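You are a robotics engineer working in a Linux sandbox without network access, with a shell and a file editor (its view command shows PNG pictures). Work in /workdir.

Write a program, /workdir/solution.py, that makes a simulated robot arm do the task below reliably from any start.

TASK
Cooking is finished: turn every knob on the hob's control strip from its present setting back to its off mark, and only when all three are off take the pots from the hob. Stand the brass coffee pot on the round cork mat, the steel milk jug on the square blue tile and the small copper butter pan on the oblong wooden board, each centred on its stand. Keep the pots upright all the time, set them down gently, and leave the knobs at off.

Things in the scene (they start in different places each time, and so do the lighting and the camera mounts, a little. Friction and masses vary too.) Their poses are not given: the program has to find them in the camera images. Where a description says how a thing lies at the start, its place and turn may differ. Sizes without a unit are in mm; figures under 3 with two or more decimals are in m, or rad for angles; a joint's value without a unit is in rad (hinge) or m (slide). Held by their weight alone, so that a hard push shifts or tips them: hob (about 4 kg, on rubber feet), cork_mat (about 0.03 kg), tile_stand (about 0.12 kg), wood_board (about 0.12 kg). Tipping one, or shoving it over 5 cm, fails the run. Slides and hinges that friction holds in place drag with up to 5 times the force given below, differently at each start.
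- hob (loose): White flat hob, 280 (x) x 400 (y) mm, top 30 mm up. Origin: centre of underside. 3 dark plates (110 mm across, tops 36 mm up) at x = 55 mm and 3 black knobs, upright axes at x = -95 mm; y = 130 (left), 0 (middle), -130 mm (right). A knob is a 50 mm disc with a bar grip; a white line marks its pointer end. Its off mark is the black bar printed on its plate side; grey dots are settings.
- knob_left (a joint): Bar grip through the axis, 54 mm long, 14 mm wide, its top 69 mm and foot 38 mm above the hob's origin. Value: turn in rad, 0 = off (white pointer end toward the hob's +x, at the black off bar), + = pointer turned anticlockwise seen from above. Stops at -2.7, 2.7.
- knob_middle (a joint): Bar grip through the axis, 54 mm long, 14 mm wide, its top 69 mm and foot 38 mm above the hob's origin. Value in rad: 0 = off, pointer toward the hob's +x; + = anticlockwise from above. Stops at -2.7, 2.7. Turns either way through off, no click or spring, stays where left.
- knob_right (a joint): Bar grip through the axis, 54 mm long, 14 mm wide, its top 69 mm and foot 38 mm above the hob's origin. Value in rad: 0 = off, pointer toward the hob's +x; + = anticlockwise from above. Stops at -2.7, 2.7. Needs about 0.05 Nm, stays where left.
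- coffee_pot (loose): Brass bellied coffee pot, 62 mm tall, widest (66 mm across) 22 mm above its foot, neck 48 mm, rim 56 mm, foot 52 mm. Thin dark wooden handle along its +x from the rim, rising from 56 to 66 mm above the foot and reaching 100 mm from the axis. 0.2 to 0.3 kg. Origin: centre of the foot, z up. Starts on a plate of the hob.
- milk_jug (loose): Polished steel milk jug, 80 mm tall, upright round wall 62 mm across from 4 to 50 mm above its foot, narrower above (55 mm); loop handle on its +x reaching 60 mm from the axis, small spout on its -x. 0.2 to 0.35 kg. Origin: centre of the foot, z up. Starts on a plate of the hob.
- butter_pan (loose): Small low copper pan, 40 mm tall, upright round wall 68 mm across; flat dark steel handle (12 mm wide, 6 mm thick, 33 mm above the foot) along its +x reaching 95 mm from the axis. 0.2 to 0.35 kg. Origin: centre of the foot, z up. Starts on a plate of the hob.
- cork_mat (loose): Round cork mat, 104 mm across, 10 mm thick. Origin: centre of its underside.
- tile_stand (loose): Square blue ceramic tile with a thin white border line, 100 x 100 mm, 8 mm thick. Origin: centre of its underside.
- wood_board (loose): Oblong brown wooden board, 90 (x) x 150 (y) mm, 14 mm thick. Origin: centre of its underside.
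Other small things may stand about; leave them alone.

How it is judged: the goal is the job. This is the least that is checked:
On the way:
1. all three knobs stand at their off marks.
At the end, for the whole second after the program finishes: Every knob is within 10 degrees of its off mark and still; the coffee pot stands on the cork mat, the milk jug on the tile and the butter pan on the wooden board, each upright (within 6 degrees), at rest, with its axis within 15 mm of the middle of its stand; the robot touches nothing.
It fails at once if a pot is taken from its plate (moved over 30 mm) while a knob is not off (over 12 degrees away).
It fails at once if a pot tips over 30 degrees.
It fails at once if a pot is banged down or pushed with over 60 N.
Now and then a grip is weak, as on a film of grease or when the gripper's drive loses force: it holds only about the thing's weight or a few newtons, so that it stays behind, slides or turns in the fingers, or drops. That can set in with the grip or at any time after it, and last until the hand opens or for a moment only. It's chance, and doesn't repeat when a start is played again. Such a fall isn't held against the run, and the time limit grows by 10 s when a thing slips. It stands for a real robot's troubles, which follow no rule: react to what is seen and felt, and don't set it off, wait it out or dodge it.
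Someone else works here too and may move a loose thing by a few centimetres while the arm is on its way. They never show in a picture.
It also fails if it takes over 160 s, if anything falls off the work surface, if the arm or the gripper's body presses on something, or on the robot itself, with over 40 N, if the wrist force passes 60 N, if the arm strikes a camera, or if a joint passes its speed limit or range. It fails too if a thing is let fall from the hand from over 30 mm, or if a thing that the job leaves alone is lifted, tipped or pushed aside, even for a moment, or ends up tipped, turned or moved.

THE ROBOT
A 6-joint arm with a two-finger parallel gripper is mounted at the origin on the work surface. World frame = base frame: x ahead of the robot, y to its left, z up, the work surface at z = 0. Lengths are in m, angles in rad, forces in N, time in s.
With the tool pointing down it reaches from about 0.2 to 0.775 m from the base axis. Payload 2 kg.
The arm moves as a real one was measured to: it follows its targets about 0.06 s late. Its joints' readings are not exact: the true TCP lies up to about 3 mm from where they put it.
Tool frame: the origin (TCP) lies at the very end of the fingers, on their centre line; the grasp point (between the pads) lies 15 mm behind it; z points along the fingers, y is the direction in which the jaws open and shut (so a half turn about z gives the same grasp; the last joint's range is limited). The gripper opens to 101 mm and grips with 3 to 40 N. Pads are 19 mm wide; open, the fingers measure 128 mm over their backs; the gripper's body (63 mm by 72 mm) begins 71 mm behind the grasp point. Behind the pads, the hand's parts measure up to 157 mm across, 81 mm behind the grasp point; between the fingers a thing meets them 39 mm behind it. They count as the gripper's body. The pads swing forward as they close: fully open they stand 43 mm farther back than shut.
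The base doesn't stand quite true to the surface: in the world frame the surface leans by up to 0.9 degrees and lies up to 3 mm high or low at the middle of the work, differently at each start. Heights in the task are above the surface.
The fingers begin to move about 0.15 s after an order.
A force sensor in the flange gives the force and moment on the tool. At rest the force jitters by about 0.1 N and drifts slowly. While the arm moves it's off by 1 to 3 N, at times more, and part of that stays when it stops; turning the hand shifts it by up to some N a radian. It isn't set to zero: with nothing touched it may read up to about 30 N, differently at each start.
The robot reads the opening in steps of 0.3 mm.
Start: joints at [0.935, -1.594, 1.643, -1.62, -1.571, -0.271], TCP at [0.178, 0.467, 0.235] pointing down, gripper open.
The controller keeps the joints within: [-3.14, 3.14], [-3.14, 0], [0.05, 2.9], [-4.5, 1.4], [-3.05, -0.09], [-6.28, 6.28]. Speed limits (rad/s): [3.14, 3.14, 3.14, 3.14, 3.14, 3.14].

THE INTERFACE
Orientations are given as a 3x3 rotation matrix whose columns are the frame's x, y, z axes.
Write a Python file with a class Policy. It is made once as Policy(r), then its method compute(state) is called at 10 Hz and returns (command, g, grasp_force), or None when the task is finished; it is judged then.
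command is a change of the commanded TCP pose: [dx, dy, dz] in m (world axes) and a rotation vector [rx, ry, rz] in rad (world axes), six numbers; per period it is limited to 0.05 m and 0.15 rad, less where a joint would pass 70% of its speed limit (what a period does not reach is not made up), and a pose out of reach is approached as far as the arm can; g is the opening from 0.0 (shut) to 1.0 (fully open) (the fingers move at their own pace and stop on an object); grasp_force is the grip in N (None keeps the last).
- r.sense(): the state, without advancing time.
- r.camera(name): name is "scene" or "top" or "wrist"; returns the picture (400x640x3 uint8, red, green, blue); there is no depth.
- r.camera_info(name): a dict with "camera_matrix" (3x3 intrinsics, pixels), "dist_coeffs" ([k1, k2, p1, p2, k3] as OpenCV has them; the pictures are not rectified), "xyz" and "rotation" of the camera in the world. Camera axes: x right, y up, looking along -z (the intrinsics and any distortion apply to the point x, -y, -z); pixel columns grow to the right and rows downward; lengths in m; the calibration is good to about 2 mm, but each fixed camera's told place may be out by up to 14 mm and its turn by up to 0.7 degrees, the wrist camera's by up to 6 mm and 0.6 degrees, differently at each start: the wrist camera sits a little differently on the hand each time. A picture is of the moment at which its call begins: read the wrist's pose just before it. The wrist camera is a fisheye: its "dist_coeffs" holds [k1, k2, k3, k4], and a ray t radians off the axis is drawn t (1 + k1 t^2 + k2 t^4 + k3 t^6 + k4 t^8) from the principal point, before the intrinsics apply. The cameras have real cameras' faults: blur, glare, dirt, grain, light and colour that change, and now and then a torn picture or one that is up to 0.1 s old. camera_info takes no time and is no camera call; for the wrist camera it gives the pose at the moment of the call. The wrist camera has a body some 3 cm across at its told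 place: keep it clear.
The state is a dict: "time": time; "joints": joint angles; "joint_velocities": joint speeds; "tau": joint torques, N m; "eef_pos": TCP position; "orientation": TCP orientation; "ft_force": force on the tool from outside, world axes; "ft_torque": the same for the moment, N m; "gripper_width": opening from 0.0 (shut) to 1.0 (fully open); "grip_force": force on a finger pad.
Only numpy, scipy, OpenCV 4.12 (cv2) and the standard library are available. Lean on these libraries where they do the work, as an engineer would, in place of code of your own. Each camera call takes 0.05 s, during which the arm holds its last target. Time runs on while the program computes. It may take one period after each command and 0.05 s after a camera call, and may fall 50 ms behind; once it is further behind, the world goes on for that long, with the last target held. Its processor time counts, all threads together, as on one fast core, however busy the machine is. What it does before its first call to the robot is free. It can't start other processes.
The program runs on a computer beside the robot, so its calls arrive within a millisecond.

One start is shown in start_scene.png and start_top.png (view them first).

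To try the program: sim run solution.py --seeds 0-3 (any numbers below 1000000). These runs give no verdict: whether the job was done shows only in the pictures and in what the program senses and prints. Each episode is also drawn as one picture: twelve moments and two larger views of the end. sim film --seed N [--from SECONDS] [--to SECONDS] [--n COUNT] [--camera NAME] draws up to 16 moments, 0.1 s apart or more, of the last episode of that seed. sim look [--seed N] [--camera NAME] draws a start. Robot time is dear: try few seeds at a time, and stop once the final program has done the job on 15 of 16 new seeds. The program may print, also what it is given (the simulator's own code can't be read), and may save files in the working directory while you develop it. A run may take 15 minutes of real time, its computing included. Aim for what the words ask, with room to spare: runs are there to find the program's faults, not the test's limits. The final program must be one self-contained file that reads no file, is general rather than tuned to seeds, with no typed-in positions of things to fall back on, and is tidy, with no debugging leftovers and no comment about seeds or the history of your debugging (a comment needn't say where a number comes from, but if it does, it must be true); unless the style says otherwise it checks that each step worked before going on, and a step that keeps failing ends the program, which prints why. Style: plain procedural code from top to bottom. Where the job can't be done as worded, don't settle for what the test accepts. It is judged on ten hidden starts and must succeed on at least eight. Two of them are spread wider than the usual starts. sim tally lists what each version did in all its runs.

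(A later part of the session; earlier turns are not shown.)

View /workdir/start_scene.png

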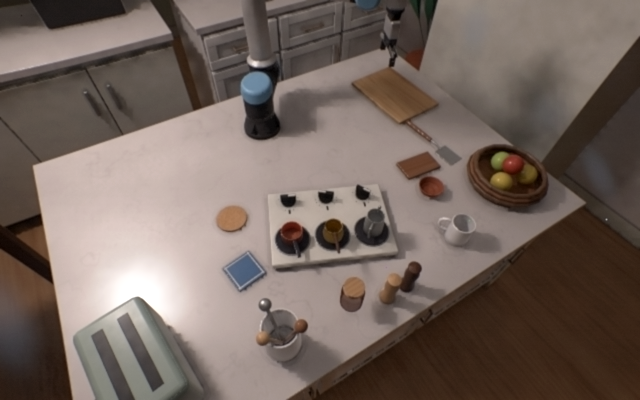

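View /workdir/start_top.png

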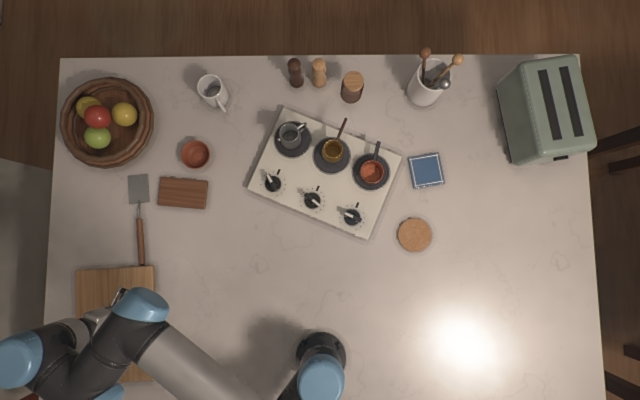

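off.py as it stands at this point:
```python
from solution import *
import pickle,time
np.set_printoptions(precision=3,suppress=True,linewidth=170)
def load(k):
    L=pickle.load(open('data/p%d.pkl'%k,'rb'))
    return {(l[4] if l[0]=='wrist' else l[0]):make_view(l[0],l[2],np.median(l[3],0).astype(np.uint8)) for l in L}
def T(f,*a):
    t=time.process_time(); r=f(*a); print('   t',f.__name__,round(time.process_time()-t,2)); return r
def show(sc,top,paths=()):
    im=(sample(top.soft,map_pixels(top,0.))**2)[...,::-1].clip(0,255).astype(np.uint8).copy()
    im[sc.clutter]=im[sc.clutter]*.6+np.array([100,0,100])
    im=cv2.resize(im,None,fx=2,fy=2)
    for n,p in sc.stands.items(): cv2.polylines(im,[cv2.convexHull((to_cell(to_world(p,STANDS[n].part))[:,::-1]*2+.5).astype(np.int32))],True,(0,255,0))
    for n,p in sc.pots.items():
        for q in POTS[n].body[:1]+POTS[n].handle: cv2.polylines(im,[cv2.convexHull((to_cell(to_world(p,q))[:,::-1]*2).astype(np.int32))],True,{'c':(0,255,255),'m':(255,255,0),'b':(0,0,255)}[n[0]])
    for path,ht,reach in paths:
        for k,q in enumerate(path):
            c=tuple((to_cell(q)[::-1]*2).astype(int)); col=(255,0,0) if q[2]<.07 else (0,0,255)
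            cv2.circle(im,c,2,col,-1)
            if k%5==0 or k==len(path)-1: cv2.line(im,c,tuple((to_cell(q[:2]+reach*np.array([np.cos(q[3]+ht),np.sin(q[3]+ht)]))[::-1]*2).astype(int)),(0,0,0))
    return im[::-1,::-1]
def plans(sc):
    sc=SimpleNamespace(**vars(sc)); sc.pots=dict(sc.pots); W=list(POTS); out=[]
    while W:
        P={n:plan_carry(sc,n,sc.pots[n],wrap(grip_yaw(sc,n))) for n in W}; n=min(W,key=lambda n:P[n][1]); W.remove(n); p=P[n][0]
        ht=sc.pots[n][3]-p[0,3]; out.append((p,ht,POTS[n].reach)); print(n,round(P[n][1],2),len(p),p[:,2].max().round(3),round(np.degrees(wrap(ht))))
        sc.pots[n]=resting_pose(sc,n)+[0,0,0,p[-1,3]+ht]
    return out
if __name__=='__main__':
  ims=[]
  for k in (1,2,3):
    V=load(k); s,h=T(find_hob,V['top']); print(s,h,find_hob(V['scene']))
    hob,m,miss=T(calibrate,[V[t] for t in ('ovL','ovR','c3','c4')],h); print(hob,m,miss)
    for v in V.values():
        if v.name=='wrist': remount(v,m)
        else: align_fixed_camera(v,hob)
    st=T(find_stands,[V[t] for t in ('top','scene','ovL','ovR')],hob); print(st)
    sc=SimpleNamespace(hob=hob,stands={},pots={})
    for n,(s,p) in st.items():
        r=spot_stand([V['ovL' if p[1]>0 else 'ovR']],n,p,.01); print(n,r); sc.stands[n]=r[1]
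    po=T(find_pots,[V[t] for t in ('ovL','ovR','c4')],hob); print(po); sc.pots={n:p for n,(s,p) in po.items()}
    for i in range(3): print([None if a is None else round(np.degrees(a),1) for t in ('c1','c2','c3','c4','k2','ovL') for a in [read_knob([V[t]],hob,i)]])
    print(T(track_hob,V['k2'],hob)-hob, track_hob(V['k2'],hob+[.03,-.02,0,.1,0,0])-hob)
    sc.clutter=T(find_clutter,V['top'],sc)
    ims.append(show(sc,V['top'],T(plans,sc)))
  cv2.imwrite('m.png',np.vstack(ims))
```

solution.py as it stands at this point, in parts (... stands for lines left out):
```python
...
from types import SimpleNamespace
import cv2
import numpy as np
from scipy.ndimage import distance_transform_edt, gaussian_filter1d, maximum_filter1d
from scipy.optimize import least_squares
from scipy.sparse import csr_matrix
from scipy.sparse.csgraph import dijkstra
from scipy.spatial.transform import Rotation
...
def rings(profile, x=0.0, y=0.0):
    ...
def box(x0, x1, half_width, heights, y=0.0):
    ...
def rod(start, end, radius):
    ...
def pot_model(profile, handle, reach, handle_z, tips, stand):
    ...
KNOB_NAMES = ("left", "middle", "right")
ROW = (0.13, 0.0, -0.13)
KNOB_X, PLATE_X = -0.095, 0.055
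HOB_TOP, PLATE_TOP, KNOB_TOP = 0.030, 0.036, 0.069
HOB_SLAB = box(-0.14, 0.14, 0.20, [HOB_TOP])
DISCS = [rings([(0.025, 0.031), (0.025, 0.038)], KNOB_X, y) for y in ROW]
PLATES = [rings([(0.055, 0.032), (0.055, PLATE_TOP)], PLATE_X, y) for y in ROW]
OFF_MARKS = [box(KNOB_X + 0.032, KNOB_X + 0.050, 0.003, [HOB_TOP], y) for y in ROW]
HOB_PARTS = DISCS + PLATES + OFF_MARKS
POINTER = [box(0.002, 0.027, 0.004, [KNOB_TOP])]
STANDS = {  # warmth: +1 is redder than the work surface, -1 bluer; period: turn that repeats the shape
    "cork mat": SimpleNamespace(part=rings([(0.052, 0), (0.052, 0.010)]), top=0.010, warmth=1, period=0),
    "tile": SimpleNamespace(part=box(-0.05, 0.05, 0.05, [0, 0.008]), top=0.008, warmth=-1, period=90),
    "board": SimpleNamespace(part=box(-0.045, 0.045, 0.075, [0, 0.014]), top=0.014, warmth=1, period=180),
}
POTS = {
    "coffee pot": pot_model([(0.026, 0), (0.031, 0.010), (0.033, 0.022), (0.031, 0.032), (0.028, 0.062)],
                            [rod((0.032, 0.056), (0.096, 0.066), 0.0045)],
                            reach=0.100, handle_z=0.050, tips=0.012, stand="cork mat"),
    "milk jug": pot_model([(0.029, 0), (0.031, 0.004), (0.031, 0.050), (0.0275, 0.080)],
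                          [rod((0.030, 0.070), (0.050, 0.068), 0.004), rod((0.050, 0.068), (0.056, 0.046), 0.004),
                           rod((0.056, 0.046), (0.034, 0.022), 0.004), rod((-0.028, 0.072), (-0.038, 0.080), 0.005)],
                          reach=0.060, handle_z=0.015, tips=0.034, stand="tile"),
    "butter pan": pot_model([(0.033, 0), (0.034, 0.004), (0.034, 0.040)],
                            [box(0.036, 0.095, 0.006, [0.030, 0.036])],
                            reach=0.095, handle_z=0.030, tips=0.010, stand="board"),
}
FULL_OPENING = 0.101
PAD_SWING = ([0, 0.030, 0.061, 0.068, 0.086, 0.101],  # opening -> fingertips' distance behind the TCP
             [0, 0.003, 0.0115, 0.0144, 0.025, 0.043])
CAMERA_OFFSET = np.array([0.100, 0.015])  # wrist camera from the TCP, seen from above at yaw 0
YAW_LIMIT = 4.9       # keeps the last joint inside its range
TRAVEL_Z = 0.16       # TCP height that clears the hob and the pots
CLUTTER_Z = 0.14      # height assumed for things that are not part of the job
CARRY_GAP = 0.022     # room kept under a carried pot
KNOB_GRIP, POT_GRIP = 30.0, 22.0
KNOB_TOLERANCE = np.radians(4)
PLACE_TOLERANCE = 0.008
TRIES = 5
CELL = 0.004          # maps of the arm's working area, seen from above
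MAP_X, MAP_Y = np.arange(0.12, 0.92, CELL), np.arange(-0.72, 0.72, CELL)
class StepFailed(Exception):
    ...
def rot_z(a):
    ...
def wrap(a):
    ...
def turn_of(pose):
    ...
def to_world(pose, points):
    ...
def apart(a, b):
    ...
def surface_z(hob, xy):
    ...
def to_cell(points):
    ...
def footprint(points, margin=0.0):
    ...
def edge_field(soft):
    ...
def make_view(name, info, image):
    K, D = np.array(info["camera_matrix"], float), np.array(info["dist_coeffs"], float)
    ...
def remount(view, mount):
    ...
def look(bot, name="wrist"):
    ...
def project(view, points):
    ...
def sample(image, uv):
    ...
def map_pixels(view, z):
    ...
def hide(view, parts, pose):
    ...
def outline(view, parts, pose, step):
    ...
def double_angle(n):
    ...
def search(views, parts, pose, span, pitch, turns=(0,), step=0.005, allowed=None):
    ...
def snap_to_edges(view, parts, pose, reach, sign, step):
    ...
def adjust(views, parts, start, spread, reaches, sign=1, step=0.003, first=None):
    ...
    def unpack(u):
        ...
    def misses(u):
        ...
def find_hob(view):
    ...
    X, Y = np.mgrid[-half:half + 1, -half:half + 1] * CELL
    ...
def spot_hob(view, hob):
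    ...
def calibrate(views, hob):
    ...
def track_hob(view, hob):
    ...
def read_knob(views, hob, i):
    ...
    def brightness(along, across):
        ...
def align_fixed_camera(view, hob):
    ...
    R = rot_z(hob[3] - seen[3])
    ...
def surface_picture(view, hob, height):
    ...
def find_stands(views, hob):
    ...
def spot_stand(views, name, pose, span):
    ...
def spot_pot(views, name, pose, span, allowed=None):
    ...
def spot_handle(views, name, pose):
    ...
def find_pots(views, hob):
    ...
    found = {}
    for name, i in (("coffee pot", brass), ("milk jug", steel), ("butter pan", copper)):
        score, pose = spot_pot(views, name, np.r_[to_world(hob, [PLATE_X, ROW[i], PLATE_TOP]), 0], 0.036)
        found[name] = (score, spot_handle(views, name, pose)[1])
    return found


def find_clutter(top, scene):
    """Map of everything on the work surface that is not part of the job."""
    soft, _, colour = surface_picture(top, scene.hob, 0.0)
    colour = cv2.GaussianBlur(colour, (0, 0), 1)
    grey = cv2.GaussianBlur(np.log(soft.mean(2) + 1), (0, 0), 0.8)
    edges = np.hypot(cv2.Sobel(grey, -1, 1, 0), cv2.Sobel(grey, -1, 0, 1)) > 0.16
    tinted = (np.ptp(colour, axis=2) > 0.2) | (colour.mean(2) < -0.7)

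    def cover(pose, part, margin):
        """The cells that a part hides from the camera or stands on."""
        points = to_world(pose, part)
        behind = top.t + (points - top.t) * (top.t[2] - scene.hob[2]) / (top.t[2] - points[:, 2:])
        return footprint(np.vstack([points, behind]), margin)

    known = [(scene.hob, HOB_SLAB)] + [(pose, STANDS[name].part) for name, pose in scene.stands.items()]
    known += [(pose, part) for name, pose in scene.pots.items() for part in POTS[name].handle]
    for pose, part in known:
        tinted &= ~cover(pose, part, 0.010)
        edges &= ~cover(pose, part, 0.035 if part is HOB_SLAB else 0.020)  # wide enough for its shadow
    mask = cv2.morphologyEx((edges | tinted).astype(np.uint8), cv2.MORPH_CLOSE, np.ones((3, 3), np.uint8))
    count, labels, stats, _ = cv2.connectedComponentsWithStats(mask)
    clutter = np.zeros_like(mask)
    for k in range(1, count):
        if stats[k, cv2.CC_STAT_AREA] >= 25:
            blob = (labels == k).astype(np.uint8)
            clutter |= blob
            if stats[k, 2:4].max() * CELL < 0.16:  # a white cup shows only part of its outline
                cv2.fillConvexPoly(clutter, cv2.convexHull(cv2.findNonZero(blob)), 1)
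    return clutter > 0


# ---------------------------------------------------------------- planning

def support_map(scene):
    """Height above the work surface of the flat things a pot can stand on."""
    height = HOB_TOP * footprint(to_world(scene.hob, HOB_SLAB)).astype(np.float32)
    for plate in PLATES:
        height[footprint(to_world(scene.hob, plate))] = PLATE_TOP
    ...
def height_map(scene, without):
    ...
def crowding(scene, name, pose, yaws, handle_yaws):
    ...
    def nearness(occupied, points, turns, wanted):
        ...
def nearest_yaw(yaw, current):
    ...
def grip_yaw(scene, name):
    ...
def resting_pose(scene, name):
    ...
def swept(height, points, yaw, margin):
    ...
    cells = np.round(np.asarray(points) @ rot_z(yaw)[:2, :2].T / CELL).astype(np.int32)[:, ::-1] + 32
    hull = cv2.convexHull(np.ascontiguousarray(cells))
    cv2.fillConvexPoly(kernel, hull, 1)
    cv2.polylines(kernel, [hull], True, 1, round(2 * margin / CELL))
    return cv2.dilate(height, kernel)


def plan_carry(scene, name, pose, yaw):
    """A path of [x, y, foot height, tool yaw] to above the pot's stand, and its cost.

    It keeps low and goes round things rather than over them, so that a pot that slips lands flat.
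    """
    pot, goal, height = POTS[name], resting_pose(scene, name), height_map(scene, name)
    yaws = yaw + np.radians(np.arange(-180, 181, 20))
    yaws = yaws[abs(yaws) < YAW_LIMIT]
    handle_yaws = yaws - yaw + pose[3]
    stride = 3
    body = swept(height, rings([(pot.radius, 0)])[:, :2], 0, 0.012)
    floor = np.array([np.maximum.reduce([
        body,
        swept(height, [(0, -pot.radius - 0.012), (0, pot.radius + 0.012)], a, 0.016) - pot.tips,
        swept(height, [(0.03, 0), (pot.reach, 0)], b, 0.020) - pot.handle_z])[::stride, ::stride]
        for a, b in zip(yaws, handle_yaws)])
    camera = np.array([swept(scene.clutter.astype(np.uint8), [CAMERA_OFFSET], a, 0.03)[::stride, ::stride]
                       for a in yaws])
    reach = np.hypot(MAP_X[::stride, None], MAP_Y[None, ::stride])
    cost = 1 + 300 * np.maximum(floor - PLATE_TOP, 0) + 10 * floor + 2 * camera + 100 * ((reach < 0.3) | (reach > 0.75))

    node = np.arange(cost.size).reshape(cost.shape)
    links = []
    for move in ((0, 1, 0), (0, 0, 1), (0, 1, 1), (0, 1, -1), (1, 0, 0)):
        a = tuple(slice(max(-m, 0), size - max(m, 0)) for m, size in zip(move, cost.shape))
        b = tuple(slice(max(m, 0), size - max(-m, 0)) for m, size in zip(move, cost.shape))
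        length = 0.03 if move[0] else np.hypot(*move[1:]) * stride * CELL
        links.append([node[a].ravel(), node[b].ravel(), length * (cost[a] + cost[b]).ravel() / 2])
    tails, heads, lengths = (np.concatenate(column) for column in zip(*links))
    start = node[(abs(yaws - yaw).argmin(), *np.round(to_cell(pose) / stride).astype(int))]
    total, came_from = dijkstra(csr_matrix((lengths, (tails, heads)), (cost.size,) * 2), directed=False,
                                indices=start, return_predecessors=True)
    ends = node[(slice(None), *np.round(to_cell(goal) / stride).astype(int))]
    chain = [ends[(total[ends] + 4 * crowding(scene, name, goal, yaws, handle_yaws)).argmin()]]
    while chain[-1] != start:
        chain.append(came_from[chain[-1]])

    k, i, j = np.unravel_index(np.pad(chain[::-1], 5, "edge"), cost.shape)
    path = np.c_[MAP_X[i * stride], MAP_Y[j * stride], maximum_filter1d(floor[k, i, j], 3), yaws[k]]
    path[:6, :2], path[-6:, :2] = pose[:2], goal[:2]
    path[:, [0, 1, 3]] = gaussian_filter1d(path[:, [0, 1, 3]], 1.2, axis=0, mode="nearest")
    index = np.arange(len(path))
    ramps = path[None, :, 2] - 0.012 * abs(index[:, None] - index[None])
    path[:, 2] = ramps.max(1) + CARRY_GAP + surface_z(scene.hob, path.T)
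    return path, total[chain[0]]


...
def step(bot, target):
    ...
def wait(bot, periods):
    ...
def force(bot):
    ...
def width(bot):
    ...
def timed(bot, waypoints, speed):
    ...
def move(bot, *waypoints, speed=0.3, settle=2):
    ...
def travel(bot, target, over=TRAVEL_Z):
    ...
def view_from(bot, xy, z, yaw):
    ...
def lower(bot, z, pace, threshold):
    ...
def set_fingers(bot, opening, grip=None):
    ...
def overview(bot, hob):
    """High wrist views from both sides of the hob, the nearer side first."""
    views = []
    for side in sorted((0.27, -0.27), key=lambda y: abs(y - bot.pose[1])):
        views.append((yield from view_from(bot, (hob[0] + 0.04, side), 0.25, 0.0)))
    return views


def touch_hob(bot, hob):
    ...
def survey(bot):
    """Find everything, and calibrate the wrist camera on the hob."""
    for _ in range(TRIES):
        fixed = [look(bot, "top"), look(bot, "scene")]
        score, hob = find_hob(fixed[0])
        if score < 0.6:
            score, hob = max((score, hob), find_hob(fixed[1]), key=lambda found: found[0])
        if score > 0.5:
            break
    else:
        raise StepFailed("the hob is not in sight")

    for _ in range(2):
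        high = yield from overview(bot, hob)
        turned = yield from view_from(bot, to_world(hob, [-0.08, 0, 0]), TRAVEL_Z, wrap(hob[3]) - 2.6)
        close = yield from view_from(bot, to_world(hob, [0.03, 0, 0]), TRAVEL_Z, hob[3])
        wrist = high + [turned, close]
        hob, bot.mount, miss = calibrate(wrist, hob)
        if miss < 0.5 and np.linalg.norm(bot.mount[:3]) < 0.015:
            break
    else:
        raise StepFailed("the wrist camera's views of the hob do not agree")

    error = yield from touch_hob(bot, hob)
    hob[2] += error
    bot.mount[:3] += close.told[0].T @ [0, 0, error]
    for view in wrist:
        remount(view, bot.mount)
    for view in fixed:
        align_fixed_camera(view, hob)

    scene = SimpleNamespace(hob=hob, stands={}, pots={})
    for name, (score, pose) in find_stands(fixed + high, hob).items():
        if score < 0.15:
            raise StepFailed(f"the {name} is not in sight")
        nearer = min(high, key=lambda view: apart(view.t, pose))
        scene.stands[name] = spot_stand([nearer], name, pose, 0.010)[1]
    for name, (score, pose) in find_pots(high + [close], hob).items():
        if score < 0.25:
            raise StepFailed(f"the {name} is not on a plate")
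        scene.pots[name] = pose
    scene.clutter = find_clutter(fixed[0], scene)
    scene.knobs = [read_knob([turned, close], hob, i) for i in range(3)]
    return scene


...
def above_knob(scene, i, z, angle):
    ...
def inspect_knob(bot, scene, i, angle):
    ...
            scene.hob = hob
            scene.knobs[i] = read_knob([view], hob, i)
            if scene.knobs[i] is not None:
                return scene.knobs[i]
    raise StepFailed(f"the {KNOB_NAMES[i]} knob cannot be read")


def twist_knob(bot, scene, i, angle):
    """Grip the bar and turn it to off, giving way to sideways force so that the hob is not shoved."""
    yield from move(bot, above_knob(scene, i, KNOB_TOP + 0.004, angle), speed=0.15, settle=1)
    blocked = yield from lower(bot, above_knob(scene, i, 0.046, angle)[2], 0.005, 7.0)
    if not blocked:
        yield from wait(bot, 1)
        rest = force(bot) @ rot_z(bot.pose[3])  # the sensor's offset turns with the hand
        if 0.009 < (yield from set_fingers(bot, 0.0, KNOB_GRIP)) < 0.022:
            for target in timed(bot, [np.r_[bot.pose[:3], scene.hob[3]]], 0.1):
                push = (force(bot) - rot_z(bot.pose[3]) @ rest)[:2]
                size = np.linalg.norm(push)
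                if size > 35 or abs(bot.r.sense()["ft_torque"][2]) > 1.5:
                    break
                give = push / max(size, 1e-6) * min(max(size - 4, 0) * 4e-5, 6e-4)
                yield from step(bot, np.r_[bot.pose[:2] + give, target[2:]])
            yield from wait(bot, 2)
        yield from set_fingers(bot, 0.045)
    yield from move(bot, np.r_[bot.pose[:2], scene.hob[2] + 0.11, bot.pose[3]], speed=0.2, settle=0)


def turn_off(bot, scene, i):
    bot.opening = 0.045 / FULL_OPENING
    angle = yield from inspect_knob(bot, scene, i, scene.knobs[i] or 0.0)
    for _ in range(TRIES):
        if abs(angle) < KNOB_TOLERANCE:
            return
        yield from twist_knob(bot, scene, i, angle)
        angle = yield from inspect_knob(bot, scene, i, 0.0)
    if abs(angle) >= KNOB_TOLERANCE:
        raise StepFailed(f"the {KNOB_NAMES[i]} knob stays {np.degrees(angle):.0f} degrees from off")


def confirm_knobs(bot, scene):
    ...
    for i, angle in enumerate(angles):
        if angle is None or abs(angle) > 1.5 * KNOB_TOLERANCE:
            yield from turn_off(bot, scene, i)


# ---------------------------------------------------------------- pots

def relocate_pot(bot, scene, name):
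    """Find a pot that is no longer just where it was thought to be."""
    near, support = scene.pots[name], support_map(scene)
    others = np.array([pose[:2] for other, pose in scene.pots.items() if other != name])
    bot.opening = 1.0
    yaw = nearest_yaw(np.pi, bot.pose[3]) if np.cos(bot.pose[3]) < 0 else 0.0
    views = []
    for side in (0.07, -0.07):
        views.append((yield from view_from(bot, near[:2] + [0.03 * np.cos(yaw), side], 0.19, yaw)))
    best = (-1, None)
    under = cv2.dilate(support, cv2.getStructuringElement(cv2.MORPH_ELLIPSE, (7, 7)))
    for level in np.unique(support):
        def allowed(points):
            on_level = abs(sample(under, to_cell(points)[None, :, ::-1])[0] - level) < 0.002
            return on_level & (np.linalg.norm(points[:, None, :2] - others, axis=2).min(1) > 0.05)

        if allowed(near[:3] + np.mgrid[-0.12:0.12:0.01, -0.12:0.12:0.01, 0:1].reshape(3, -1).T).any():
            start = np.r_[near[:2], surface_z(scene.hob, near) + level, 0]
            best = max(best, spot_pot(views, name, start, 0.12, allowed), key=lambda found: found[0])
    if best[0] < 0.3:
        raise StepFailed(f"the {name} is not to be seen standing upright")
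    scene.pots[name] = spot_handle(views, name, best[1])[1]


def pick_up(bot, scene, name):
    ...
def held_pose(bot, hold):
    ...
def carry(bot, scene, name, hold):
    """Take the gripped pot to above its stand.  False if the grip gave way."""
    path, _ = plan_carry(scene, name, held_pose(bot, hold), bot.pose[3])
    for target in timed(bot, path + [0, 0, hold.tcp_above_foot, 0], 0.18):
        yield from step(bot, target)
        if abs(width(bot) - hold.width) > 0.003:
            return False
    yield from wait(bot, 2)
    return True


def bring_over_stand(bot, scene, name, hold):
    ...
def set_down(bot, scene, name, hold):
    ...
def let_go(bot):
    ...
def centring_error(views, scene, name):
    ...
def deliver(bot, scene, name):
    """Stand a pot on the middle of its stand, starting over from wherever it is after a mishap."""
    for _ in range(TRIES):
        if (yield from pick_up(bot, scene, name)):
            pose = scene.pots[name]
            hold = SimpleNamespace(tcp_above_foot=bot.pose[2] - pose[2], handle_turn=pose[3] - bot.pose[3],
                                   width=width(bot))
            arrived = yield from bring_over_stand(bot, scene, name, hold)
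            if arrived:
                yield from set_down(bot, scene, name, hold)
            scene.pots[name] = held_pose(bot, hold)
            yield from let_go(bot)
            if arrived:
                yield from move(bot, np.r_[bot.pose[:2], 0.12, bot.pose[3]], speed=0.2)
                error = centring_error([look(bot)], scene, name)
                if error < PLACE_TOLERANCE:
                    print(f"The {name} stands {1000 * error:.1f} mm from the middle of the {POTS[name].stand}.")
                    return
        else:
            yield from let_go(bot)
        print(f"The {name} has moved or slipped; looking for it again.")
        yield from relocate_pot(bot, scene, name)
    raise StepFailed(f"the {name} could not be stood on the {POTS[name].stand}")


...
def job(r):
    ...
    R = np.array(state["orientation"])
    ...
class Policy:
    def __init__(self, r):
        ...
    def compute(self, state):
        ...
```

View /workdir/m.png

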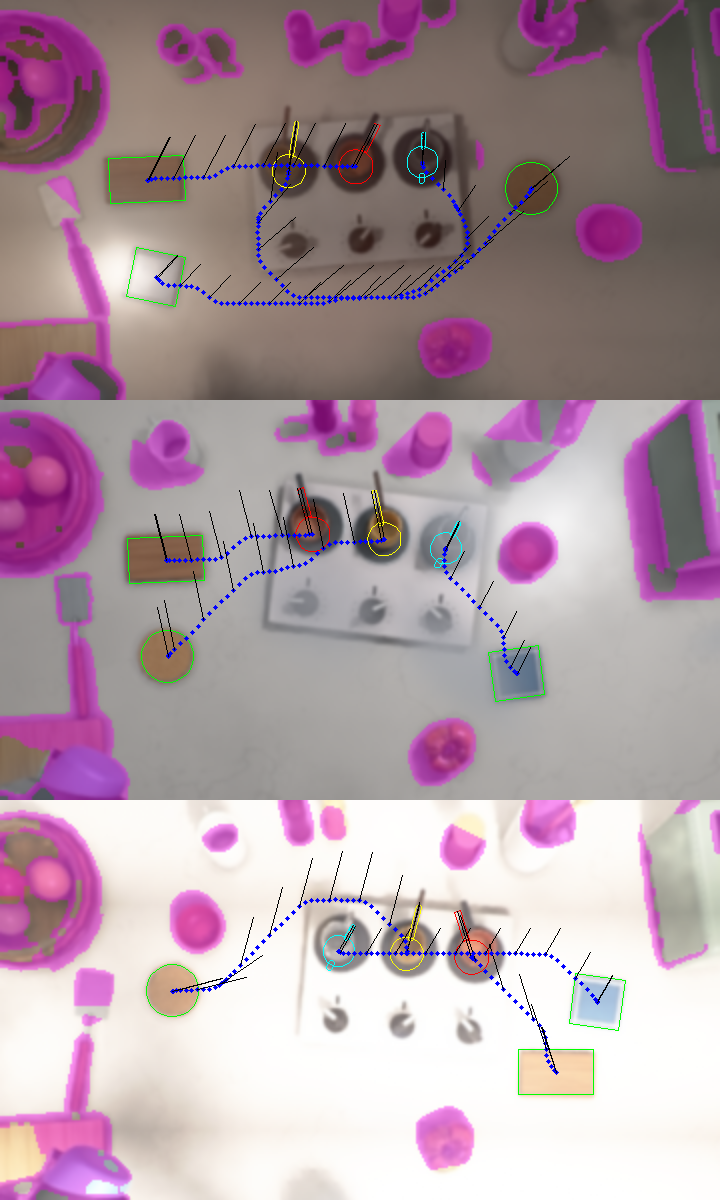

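```bash
cd /workdir; python3 - <<'E'
s=open('solution.py').read()
a=s.index('def find_clutter'); b=s.index('# ---------------------------------------------------------------- planning')
s=s[:a]+'''def foreign_cells(view, scene):
    """Map cells where a view shows something that is neither work surface nor part of the job."""
    soft, clear, colour = surface_picture(view, scene.hob, 0.0)
    colour = cv2.GaussianBlur(colour, (0, 0), 1)
    grey = cv2.GaussianBlur(np.log(soft.mean(2) + 1), (0, 0), 0.8)
    edges = np.hypot(cv2.Sobel(grey, -1, 1, 0), cv2.Sobel(grey, -1, 0, 1)) > 0.16
    tinted = (np.ptp(colour, axis=2) > 0.2) | (colour.mean(2) < -0.7)
    known = [(scene.hob, HOB_SLAB)] + [(pose, STANDS[name].part) for name, pose in scene.stands.items()]
    known += [(pose, part) for name, pose in scene.pots.items() for part in POTS[name].body[:1] + POTS[name].handle]
    for pose, part in known:
        points = to_world(pose, part)
        behind = view.t + (points - view.t) * (view.t[2] - scene.hob[2]) / (view.t[2] - points[:, 2:])
        tinted &= ~footprint(np.vstack([points, behind]), 0.010)
        edges &= ~footprint(np.vstack([points, behind]), 0.035 if part is HOB_SLAB else 0.020)  # with its shadow
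    mask = ((edges | tinted) & (clear > 0.9)).astype(np.uint8)
    mask = cv2.morphologyEx(mask, cv2.MORPH_CLOSE, np.ones((3, 3), np.uint8))
    count, labels, stats, _ = cv2.connectedComponentsWithStats(mask)
    cells = np.zeros_like(mask)
    for k in range(1, count):
        if stats[k, cv2.CC_STAT_AREA] >= 25:
            blob = (labels == k).astype(np.uint8)
            cells |= blob
            if stats[k, 2:4].max() * CELL < 0.2:  # a white cup shows only part of its outline
                cv2.fillConvexPoly(cells, cv2.convexHull(cv2.findNonZero(blob)), 1)
    return cells > 0


def find_clutter(fixed, wrist, scene):
    """Things to keep clear of: what the top camera shows, or the scene and wrist cameras agree on."""
    top, slanted = (foreign_cells(view, scene) for view in fixed)
    return top | (slanted & np.any([foreign_cells(view, scene) for view in wrist], 0))


'''+s[b:]
s=s.replace("find_clutter(fixed[0], scene)","find_clutter(fixed, high, scene)")
s=s.replace('''    cost = 1 + 300 * np.maximum(floor - PLATE_TOP, 0) + 10 * floor + 2 * camera + 100 * ((reach < 0.3) | (reach > 0.75))
''','''    outward = MAP_X[::stride, None] > max(pose[0], goal[0]) + 0.015
    room = distance_transform_edt(~scene.clutter)[::stride, ::stride] * CELL
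    cost = (1 + 300 * np.maximum(floor - PLATE_TOP, 0) + 10 * floor + 2 * camera + 10 * outward
            + 40 * np.maximum(0.085 - room, 0) + 100 * ((reach < 0.3) | (reach > 0.75)))
''')
s=s.replace("(hob[0] + 0.04, side), 0.25","(hob[0] + 0.06, side), 0.28")
open('solution.py','w').write(s)
E
sed -i "s/T(find_clutter,V\['top'\],sc)/T(find_clutter,[V['top'],V['scene']],[V['ovL'],V['ovR']],sc)/" off.py
cat > devtail.py <<'E'

# ---- development logging
import pickle,os,sys,functools,inspect,copy
np.set_printoptions(precision=4,suppress=True,linewidth=200)
LOG=dict(steps=[],views=[],ev=[],scene=None); G={}
def now(): return G['r'].sense()['time']
def ev(*a): LOG['ev'].append('%6.1f '%now()+' '.join(str(x) for x in a))
_mv=make_view
def make_view(name,info,image):
    f=sys._getframe(2); LOG['views'].append((now(),f.f_code.co_name,name,info,cv2.imencode('.png',image)[1],G['bot'].mount.copy() if 'bot' in G else None)); return _mv(name,info,image)
def short(a): return [x for x in a if isinstance(x,(str,int,float))]
def wrapf(n):
    f=globals()[n]
    if inspect.isgeneratorfunction(f):
        def g(*a,**k):
            G['bot']=a[0]; old=G.get('ph'); G['ph']=n
            if n in('deliver','twist_knob','relocate_pot','pick_up','carry'): ev('>',n,short(a))
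            r=yield from f(*a,**k)
            if n=='survey': LOG['scene']=copy.deepcopy(r); ev('survey',r.hob,a[0].mount,r.knobs,r.pots,r.stands)
            elif r is not None: ev('<',n,short(a),r)
            G['ph']=old; return r
    else:
        def g(*a,**k):
            r=f(*a,**k); ev(n,short(a),r if n!='plan_carry' else (r[0][-1],r[0][:,2].max(),round(r[1],2))); return r
    globals()[n]=g
for n in 'survey touch_hob twist_knob inspect_knob deliver relocate_pot pick_up carry set_down lower set_fingers calibrate track_hob read_knob find_stands spot_stand spot_pot spot_handle centring_error plan_carry'.split(): wrapf(n)
_P=Policy
class Policy(_P):
    def __init__(s,r): G['r']=r; G['id']=len(os.listdir('logs')); super().__init__(r); s.n=0; s.save()
    def save(s): pickle.dump(LOG,open('logs/%03d.pkl'%G['id'],'wb'))
    def compute(s,state):
        try: c=super().compute(state)
        except Exception: s.save(); raise
        LOG['steps'].append((state,c,G.get('ph'),G['bot'].pose.copy() if 'bot' in G else None)); s.n+=1
        if c is None: print('log',G['id'])
        if c is None or s.n%100==0: s.save()
        return c
E
cat > ev.py <<'E'
import pickle,sys
L=pickle.load(open('logs/%03d.pkl'%int(sys.argv[1]),'rb'))
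for e in L['ev']: print(e.replace('np.float64','').replace('array','')[:600])
E
mkdir -p logs; OMP_NUM_THREADS=1 OPENBLAS_NUM_THREADS=1 python3 off.py | grep -E "^(milk|coff|butt)"; cat solution.py devtail.py > dev.py; sim run dev.py --seeds 1; python3 ev.py 0
```

View /workdir/m.png

```text
coffee pot 1.17 75 0.058 -180
butter pan 0.52 45 0.059 -180
milk jug 0.78 55 0.06 -180
butter pan 0.37 35 0.061 -180
milk jug 0.39 32 0.058 -180
coffee pot 0.64 47 0.06 -180
butter pan 0.36 30 0.059 -180
milk jug 1.38 86 0.062 180
coffee pot 0.86 58 0.057 180
seed 1: ran (91.14 s, 6.44 s of it while the program computed)
  peaks (forces smoothed over 0.04 s; joint_speed as a share of its limit): {'wrist_N': 11.33, 'joint_speed': 0.52}
  printed:
    All three knobs are off.
    The milk jug stands 0.7 mm from the middle of the tile.
    The coffee pot stands 0.7 mm from the middle of the cork mat.
    The butter pan stands 2.7 mm from the middle of the board.
    Done: the knobs are off and each pot is on its stand.
    log 0
seed 1 drawn, picture: /workdir/pics/film_5_1.png
1 run
  11.1 calibrate [] (([ 0.5591,  0.0515,  0.0002, -0.2342, -0.0007,  0.006 ]), ([ 0.0049, -0.0008, -0.0001,  0.0041, -0.0028,  0.0091]), (0.4326733798082434))
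  12.2 < set_fingers [0.0] -0.0
  15.7 < lower [(0.020260456689505282), 0.0007, 3.0] 6.099387309420626
  16.2 < touch_hob [] -0.0008425703834963917
  17.4 find_stands [] {'cork mat': (0.7588711380958557, ([0.368 , 0.316 , 0.0003, 0.    ])), 'tile': (0.7710084915161133, ([ 0.448 , -0.436 ,  0.0004,  0.    ])), 'board': (0.7652416825294495, ([ 0.48  , -0.276 ,  0.0001,  0.    ]))}
  17.4 spot_stand ['cork mat', 0.01] (0.7740818439317684, ([0.366 , 0.319 , 0.0003, 0.    ]))
  17.4 spot_stand ['tile', 0.01] (0.7758469545689168, ([ 0.445 , -0.44  ,  0.0004,  0.0175]))
  17.4 spot_stand ['board', 0.01] (0.8524446320524569, ([ 0.479 , -0.2755,  0.0001,  0.    ]))
  17.5 spot_pot ['coffee pot', 0.036] (0.6240653217846287, ([0.6138, 0.0358, 0.0351, 0.    ]))
  17.6 spot_handle ['coffee pot'] (0.48583893052675475, ([0.6138, 0.0358, 0.0351, 0.0524]))
  17.6 spot_pot ['milk jug', 0.036] (0.6198107876421609, ([ 0.5811, -0.0937,  0.0353,  0.    ]))
  17.8 spot_handle ['milk jug'] (0.19415439325503564, ([ 0.5811, -0.0937,  0.0353, -0.4712]))
  17.8 spot_pot ['butter pan', 0.036] (0.6715530293686933, ([0.6425, 0.1663, 0.0348, 0.    ]))
  17.9 spot_handle ['butter pan'] (0.44154654494564194, ([ 0.6425,  0.1663,  0.0348, -0.576 ]))
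  18.0 read_knob [0] 1.1976655272535819
  18.0 read_knob [1] -1.6215957933110412
  18.0 read_knob [2] 2.0291240550899037
  18.0 survey [ 0.5591  0.0515 -0.0006 -0.2342 -0.0007  0.006 ] [ 0.0049 -0.0012  0.0007  0.0041 -0.0028  0.0091] [(1.1976655272535819), (-1.6215957933110412), (2.0291240550899037)] {'coffee pot': ([0.6138, 0.0358, 0.0351, 0.0524]), 'milk jug': ([ 0.5811, -0.0937,  0.0353, -0.4712]), 'butter pan': ([ 0.6425,  0.1663,  0.0348, -0.576 ])} {'cork mat': ([0.366 , 0.319 , 0.0003, 0.    ]), 'tile': ([ 0.445 , -0.44  ,  0.0004,  0.0175]), 'board': ([ 0.479 , -0.2755,  0.0001,  0.    ])}
  19.7 track_hob [] [ 0.5596  0.0522 -0.0006 -0.2316 -0.0007  0.006 ]
  19.7 read_knob [0] 1.1948699922413084
  19.7 < inspect_knob [0, (1.1976655272535819)] 1.1948699922413084
  19.7 > twist_knob [0, (1.1948699922413084)]
  20.9 < lower [(0.04564915468387656), 0.005, 7.0] 0.0
  21.6 < set_fingers [0.0, 30.0] 0.013207152777777778
  23.6 < set_fingers [0.045] 0.04501213293650794
  25.0 track_hob [] [ 0.5592  0.0521 -0.0006 -0.2356 -0.0007  0.006 ]
  25.0 read_knob [0] 0.015019073538138361
  25.0 < inspect_knob [0, 0.0] 0.015019073538138361
  27.1 track_hob [] [ 0.5595  0.0513 -0.0006 -0.2347 -0.0007  0.006 ]
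  27.1 read_knob [1] -1.6255376550400273
  27.1 < inspect_knob [1, (-1.6215957933110412)] -1.6255376550400273
  27.1 > twist_knob [1, (-1.6255376550400273)]
  28.2 < lower [(0.0459194519238059), 0.005, 7.0] 0.0
  28.9 < set_fingers [0.0, 30.0] 0.013207152777777778
  31.2 < set_fingers [0.045] 0.04501213293650794
  32.7 track_hob [] [ 0.5594  0.0514 -0.0006 -0.2346 -0.0007  0.006 ]
  32.7 read_knob [1] 0.0032646875682385
  32.7 < inspect_knob [1, 0.0] 0.0032646875682385
  35.0 track_hob [] [ 0.5586  0.0507 -0.0006 -0.2318 -0.0007  0.006 ]
  35.0 read_knob [2] 2.0316343622611033
  35.0 < inspect_knob [2, (2.0291240550899037)] 2.0316343622611033
  35.0 > twist_knob [2, (2.0316343622611033)]
  36.2 < lower [(0.04619107604867605), 0.005, 7.0] 0.0
  36.9 < set_fingers [0.0, 30.0] 0.013207152777777778
  39.5 < set_fingers [0.045] 0.04501213293650794
  40.9 track_hob [] [ 0.559   0.051  -0.0006 -0.2361 -0.0007  0.006 ]
  40.9 read_knob [2] -0.017303866903516152
  40.9 < inspect_knob [2, 0.0] -0.017303866903516152
  42.2 track_hob [] [ 0.5593  0.0513 -0.0006 -0.2337 -0.0007  0.006 ]
  42.2 read_knob [0] -0.002653442950627305
  42.2 read_knob [1] 0.012640629746472953
  42.2 read_knob [2] 0.004840030388919558
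  42.4 plan_carry ['coffee pot', (-3.089232776029963)] (([ 0.366 ,  0.319 ,  0.0323, -3.4383]), (0.09104919453479636), (1.5))
  42.5 plan_carry ['milk jug', (2.670353755551324)] (([ 0.445 , -0.44  ,  0.0304,  2.6704]), (0.05746359757574822), (0.46))
  42.7 plan_carry ['butter pan', (2.5656340004316647)] (([ 0.479 , -0.2755,  0.0361,  2.5656]), (0.09107703494735393), (1.98))
  42.7 > deliver ['milk jug']
  42.7 > pick_up ['milk jug']
  45.6 spot_pot ['milk jug', 0.05] (0.6091128595986738, ([ 0.5811, -0.0932,  0.0353, -0.4712]))
  46.5 spot_pot ['milk jug', 0.05] (0.5940800781144009, ([ 0.5811, -0.0927,  0.0353, -0.4712]))
  47.5 < lower [(0.05743464390498243), 0.005, 7.0] 0.0
  48.2 < set_fingers [0.0, 22.0] 0.06118415674603175
  48.2 < pick_up ['milk jug'] True
  48.2 > carry ['milk jug']
  48.3 plan_carry ['milk jug', (2.670353755551324)] (([ 0.445 , -0.44  ,  0.0304,  2.6704]), (0.05746359757574822), (0.46))
  51.2 < carry ['milk jug'] True
  51.5 spot_stand ['tile', 0.06] (0.46635742256059187, ([ 0.4455, -0.4405,  0.0004,  0.0175]))
  53.0 < lower [(0.037509705849968315), 0.002, 4.0] 0.0
  54.0 < lower [(0.023509705849968317), 0.0007, 3.0] 6.049026047766805
  54.7 < set_fingers [0.101] 0.1010751488095238
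  55.8 spot_pot ['milk jug', 0.04] (0.5379967721186815, ([ 0.4455, -0.441 ,  0.0084, -0.4712]))
  55.9 spot_stand ['tile', 0.04] (0.5271727692117345, ([ 0.445 , -0.4405,  0.0004,  0.0175]))
  55.9 centring_error ['milk jug'] 0.0007071067811865482
  56.0 plan_carry ['coffee pot', (-3.089232776029963)] (([ 0.366 ,  0.319 ,  0.0323, -3.4383]), (0.05798234023349997), (1.05))
  56.1 plan_carry ['butter pan', (2.5656340004316647)] (([ 0.479 , -0.2755,  0.0361,  4.66  ]), (0.09067074881346972), (1.83))
  56.1 > deliver ['coffee pot']
  56.1 > pick_up ['coffee pot']
  58.7 spot_pot ['coffee pot', 0.05] (0.6236929000243636, ([0.6128, 0.0363, 0.0351, 0.0524]))
  59.5 spot_pot ['coffee pot', 0.05] (0.6011282839920407, ([0.6128, 0.0368, 0.0351, 0.0524]))
  60.6 < lower [(0.03350470987362504), 0.005, 7.0] 0.0
  61.2 < set_fingers [0.0, 22.0] 0.06468809523809524
  61.2 < pick_up ['coffee pot'] True
  61.2 > carry ['coffee pot']
  61.4 plan_carry ['coffee pot', (3.1939525311496233)] (([0.366 , 0.319 , 0.0323, 2.8449]), (0.05798234023349997), (1.05))
  66.4 < carry ['coffee pot'] True
  66.5 spot_stand ['cork mat', 0.06] (0.475433894754433, ([0.3635, 0.32  , 0.0003, 0.    ]))
  68.0 < lower [(0.015781162938304016), 0.002, 4.0] 0.0
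  68.4 < lower [(0.0017811629383040163), 0.0007, 3.0] 6.891311980141131
  69.1 < set_fingers [0.101] 0.1010751488095238
  70.3 spot_pot ['coffee pot', 0.04] (0.5659677350320416, ([ 0.3635,  0.32  ,  0.0104, -0.2967]))
  70.3 spot_stand ['cork mat', 0.04] (0.6036141603600187, ([0.363 , 0.3195, 0.0003, 0.    ]))
  70.3 centring_error ['coffee pot'] 0.0007071067811865482
  70.5 plan_carry ['butter pan', (2.5656340004316647)] (([ 0.479 , -0.2755,  0.0361,  2.5656]), (0.057535186123016765), (0.67))
  70.5 > deliver ['butter pan']
  70.5 > pick_up ['butter pan']
  72.4 spot_pot ['butter pan', 0.05] (0.6176253271982348, ([ 0.642 ,  0.1678,  0.0348, -0.576 ]))
  73.3 spot_pot ['butter pan', 0.05] (0.5842916211157585, ([ 0.642 ,  0.1683,  0.0348, -0.576 ]))
  74.0 < lower [(0.030403347270839102), 0.005, 7.0] 0.0
  74.6 < set_fingers [0.0, 22.0] 0.06765296626984127
  74.6 < pick_up ['butter pan'] True
  74.6 > carry ['butter pan']
  74.7 plan_carry ['butter pan', (2.5656340004316647)] (([ 0.479 , -0.2755,  0.0361,  2.5656]), (0.0575363262701997), (0.67))
  78.1 < carry ['butter pan'] True
  78.5 spot_stand ['board', 0.06] (0.40858022453896625, ([ 0.4755, -0.276 ,  0.0001,  0.    ]))
  80.0 < lower [(0.016724159697593596), 0.002, 4.0] 0.0
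  80.9 < lower [(0.002724159697593597), 0.0007, 3.0] 10.873290543970565
  81.5 < set_fingers [0.101] 0.1010751488095238
  82.6 spot_pot ['butter pan', 0.04] (0.5310138994615506, ([ 0.476 , -0.2765,  0.0141, -0.576 ]))
  82.8 spot_stand ['board', 0.04] (0.5900559198579166, ([ 0.4785, -0.2755,  0.0001,  0.    ]))
  82.8 centring_error ['butter pan'] 0.0026925824035672545
  88.0 spot_pot ['coffee pot', 0.04] (0.6220854760296316, ([ 0.3645,  0.3195,  0.0104, -0.2967]))
  88.0 spot_stand ['cork mat', 0.04] (0.4612062819943341, ([0.367 , 0.319 , 0.0003, 0.    ]))
  88.0 centring_error ['coffee pot'] 0.002549509756796395
  88.0 spot_pot ['milk jug', 0.04] (0.5895469686081004, ([ 0.4455, -0.441 ,  0.0084, -0.4712]))
  88.1 spot_stand ['tile', 0.04] (0.45127632032133624, ([ 0.445 , -0.4395,  0.0004,  0.0175]))
  88.1 centring_error ['milk jug'] 0.001581138830084191
  88.1 spot_pot ['butter pan', 0.04] (0.511543090413274, ([ 0.4765, -0.276 ,  0.0141, -0.576 ]))
  88.2 spot_stand ['board', 0.04] (0.5749836957653354, ([ 0.4805, -0.2755,  0.0001, -0.0175]))
  88.2 centring_error ['butter pan'] 0.004031128874149278
  89.8 track_hob [] [ 0.5593  0.0511 -0.0006 -0.2345 -0.0007  0.006 ]
  89.8 read_knob [0] 0.004986604877112111
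  89.8 read_knob [1] 0.0217893668716429
  89.8 read_knob [2] 0.00546172616832763
```

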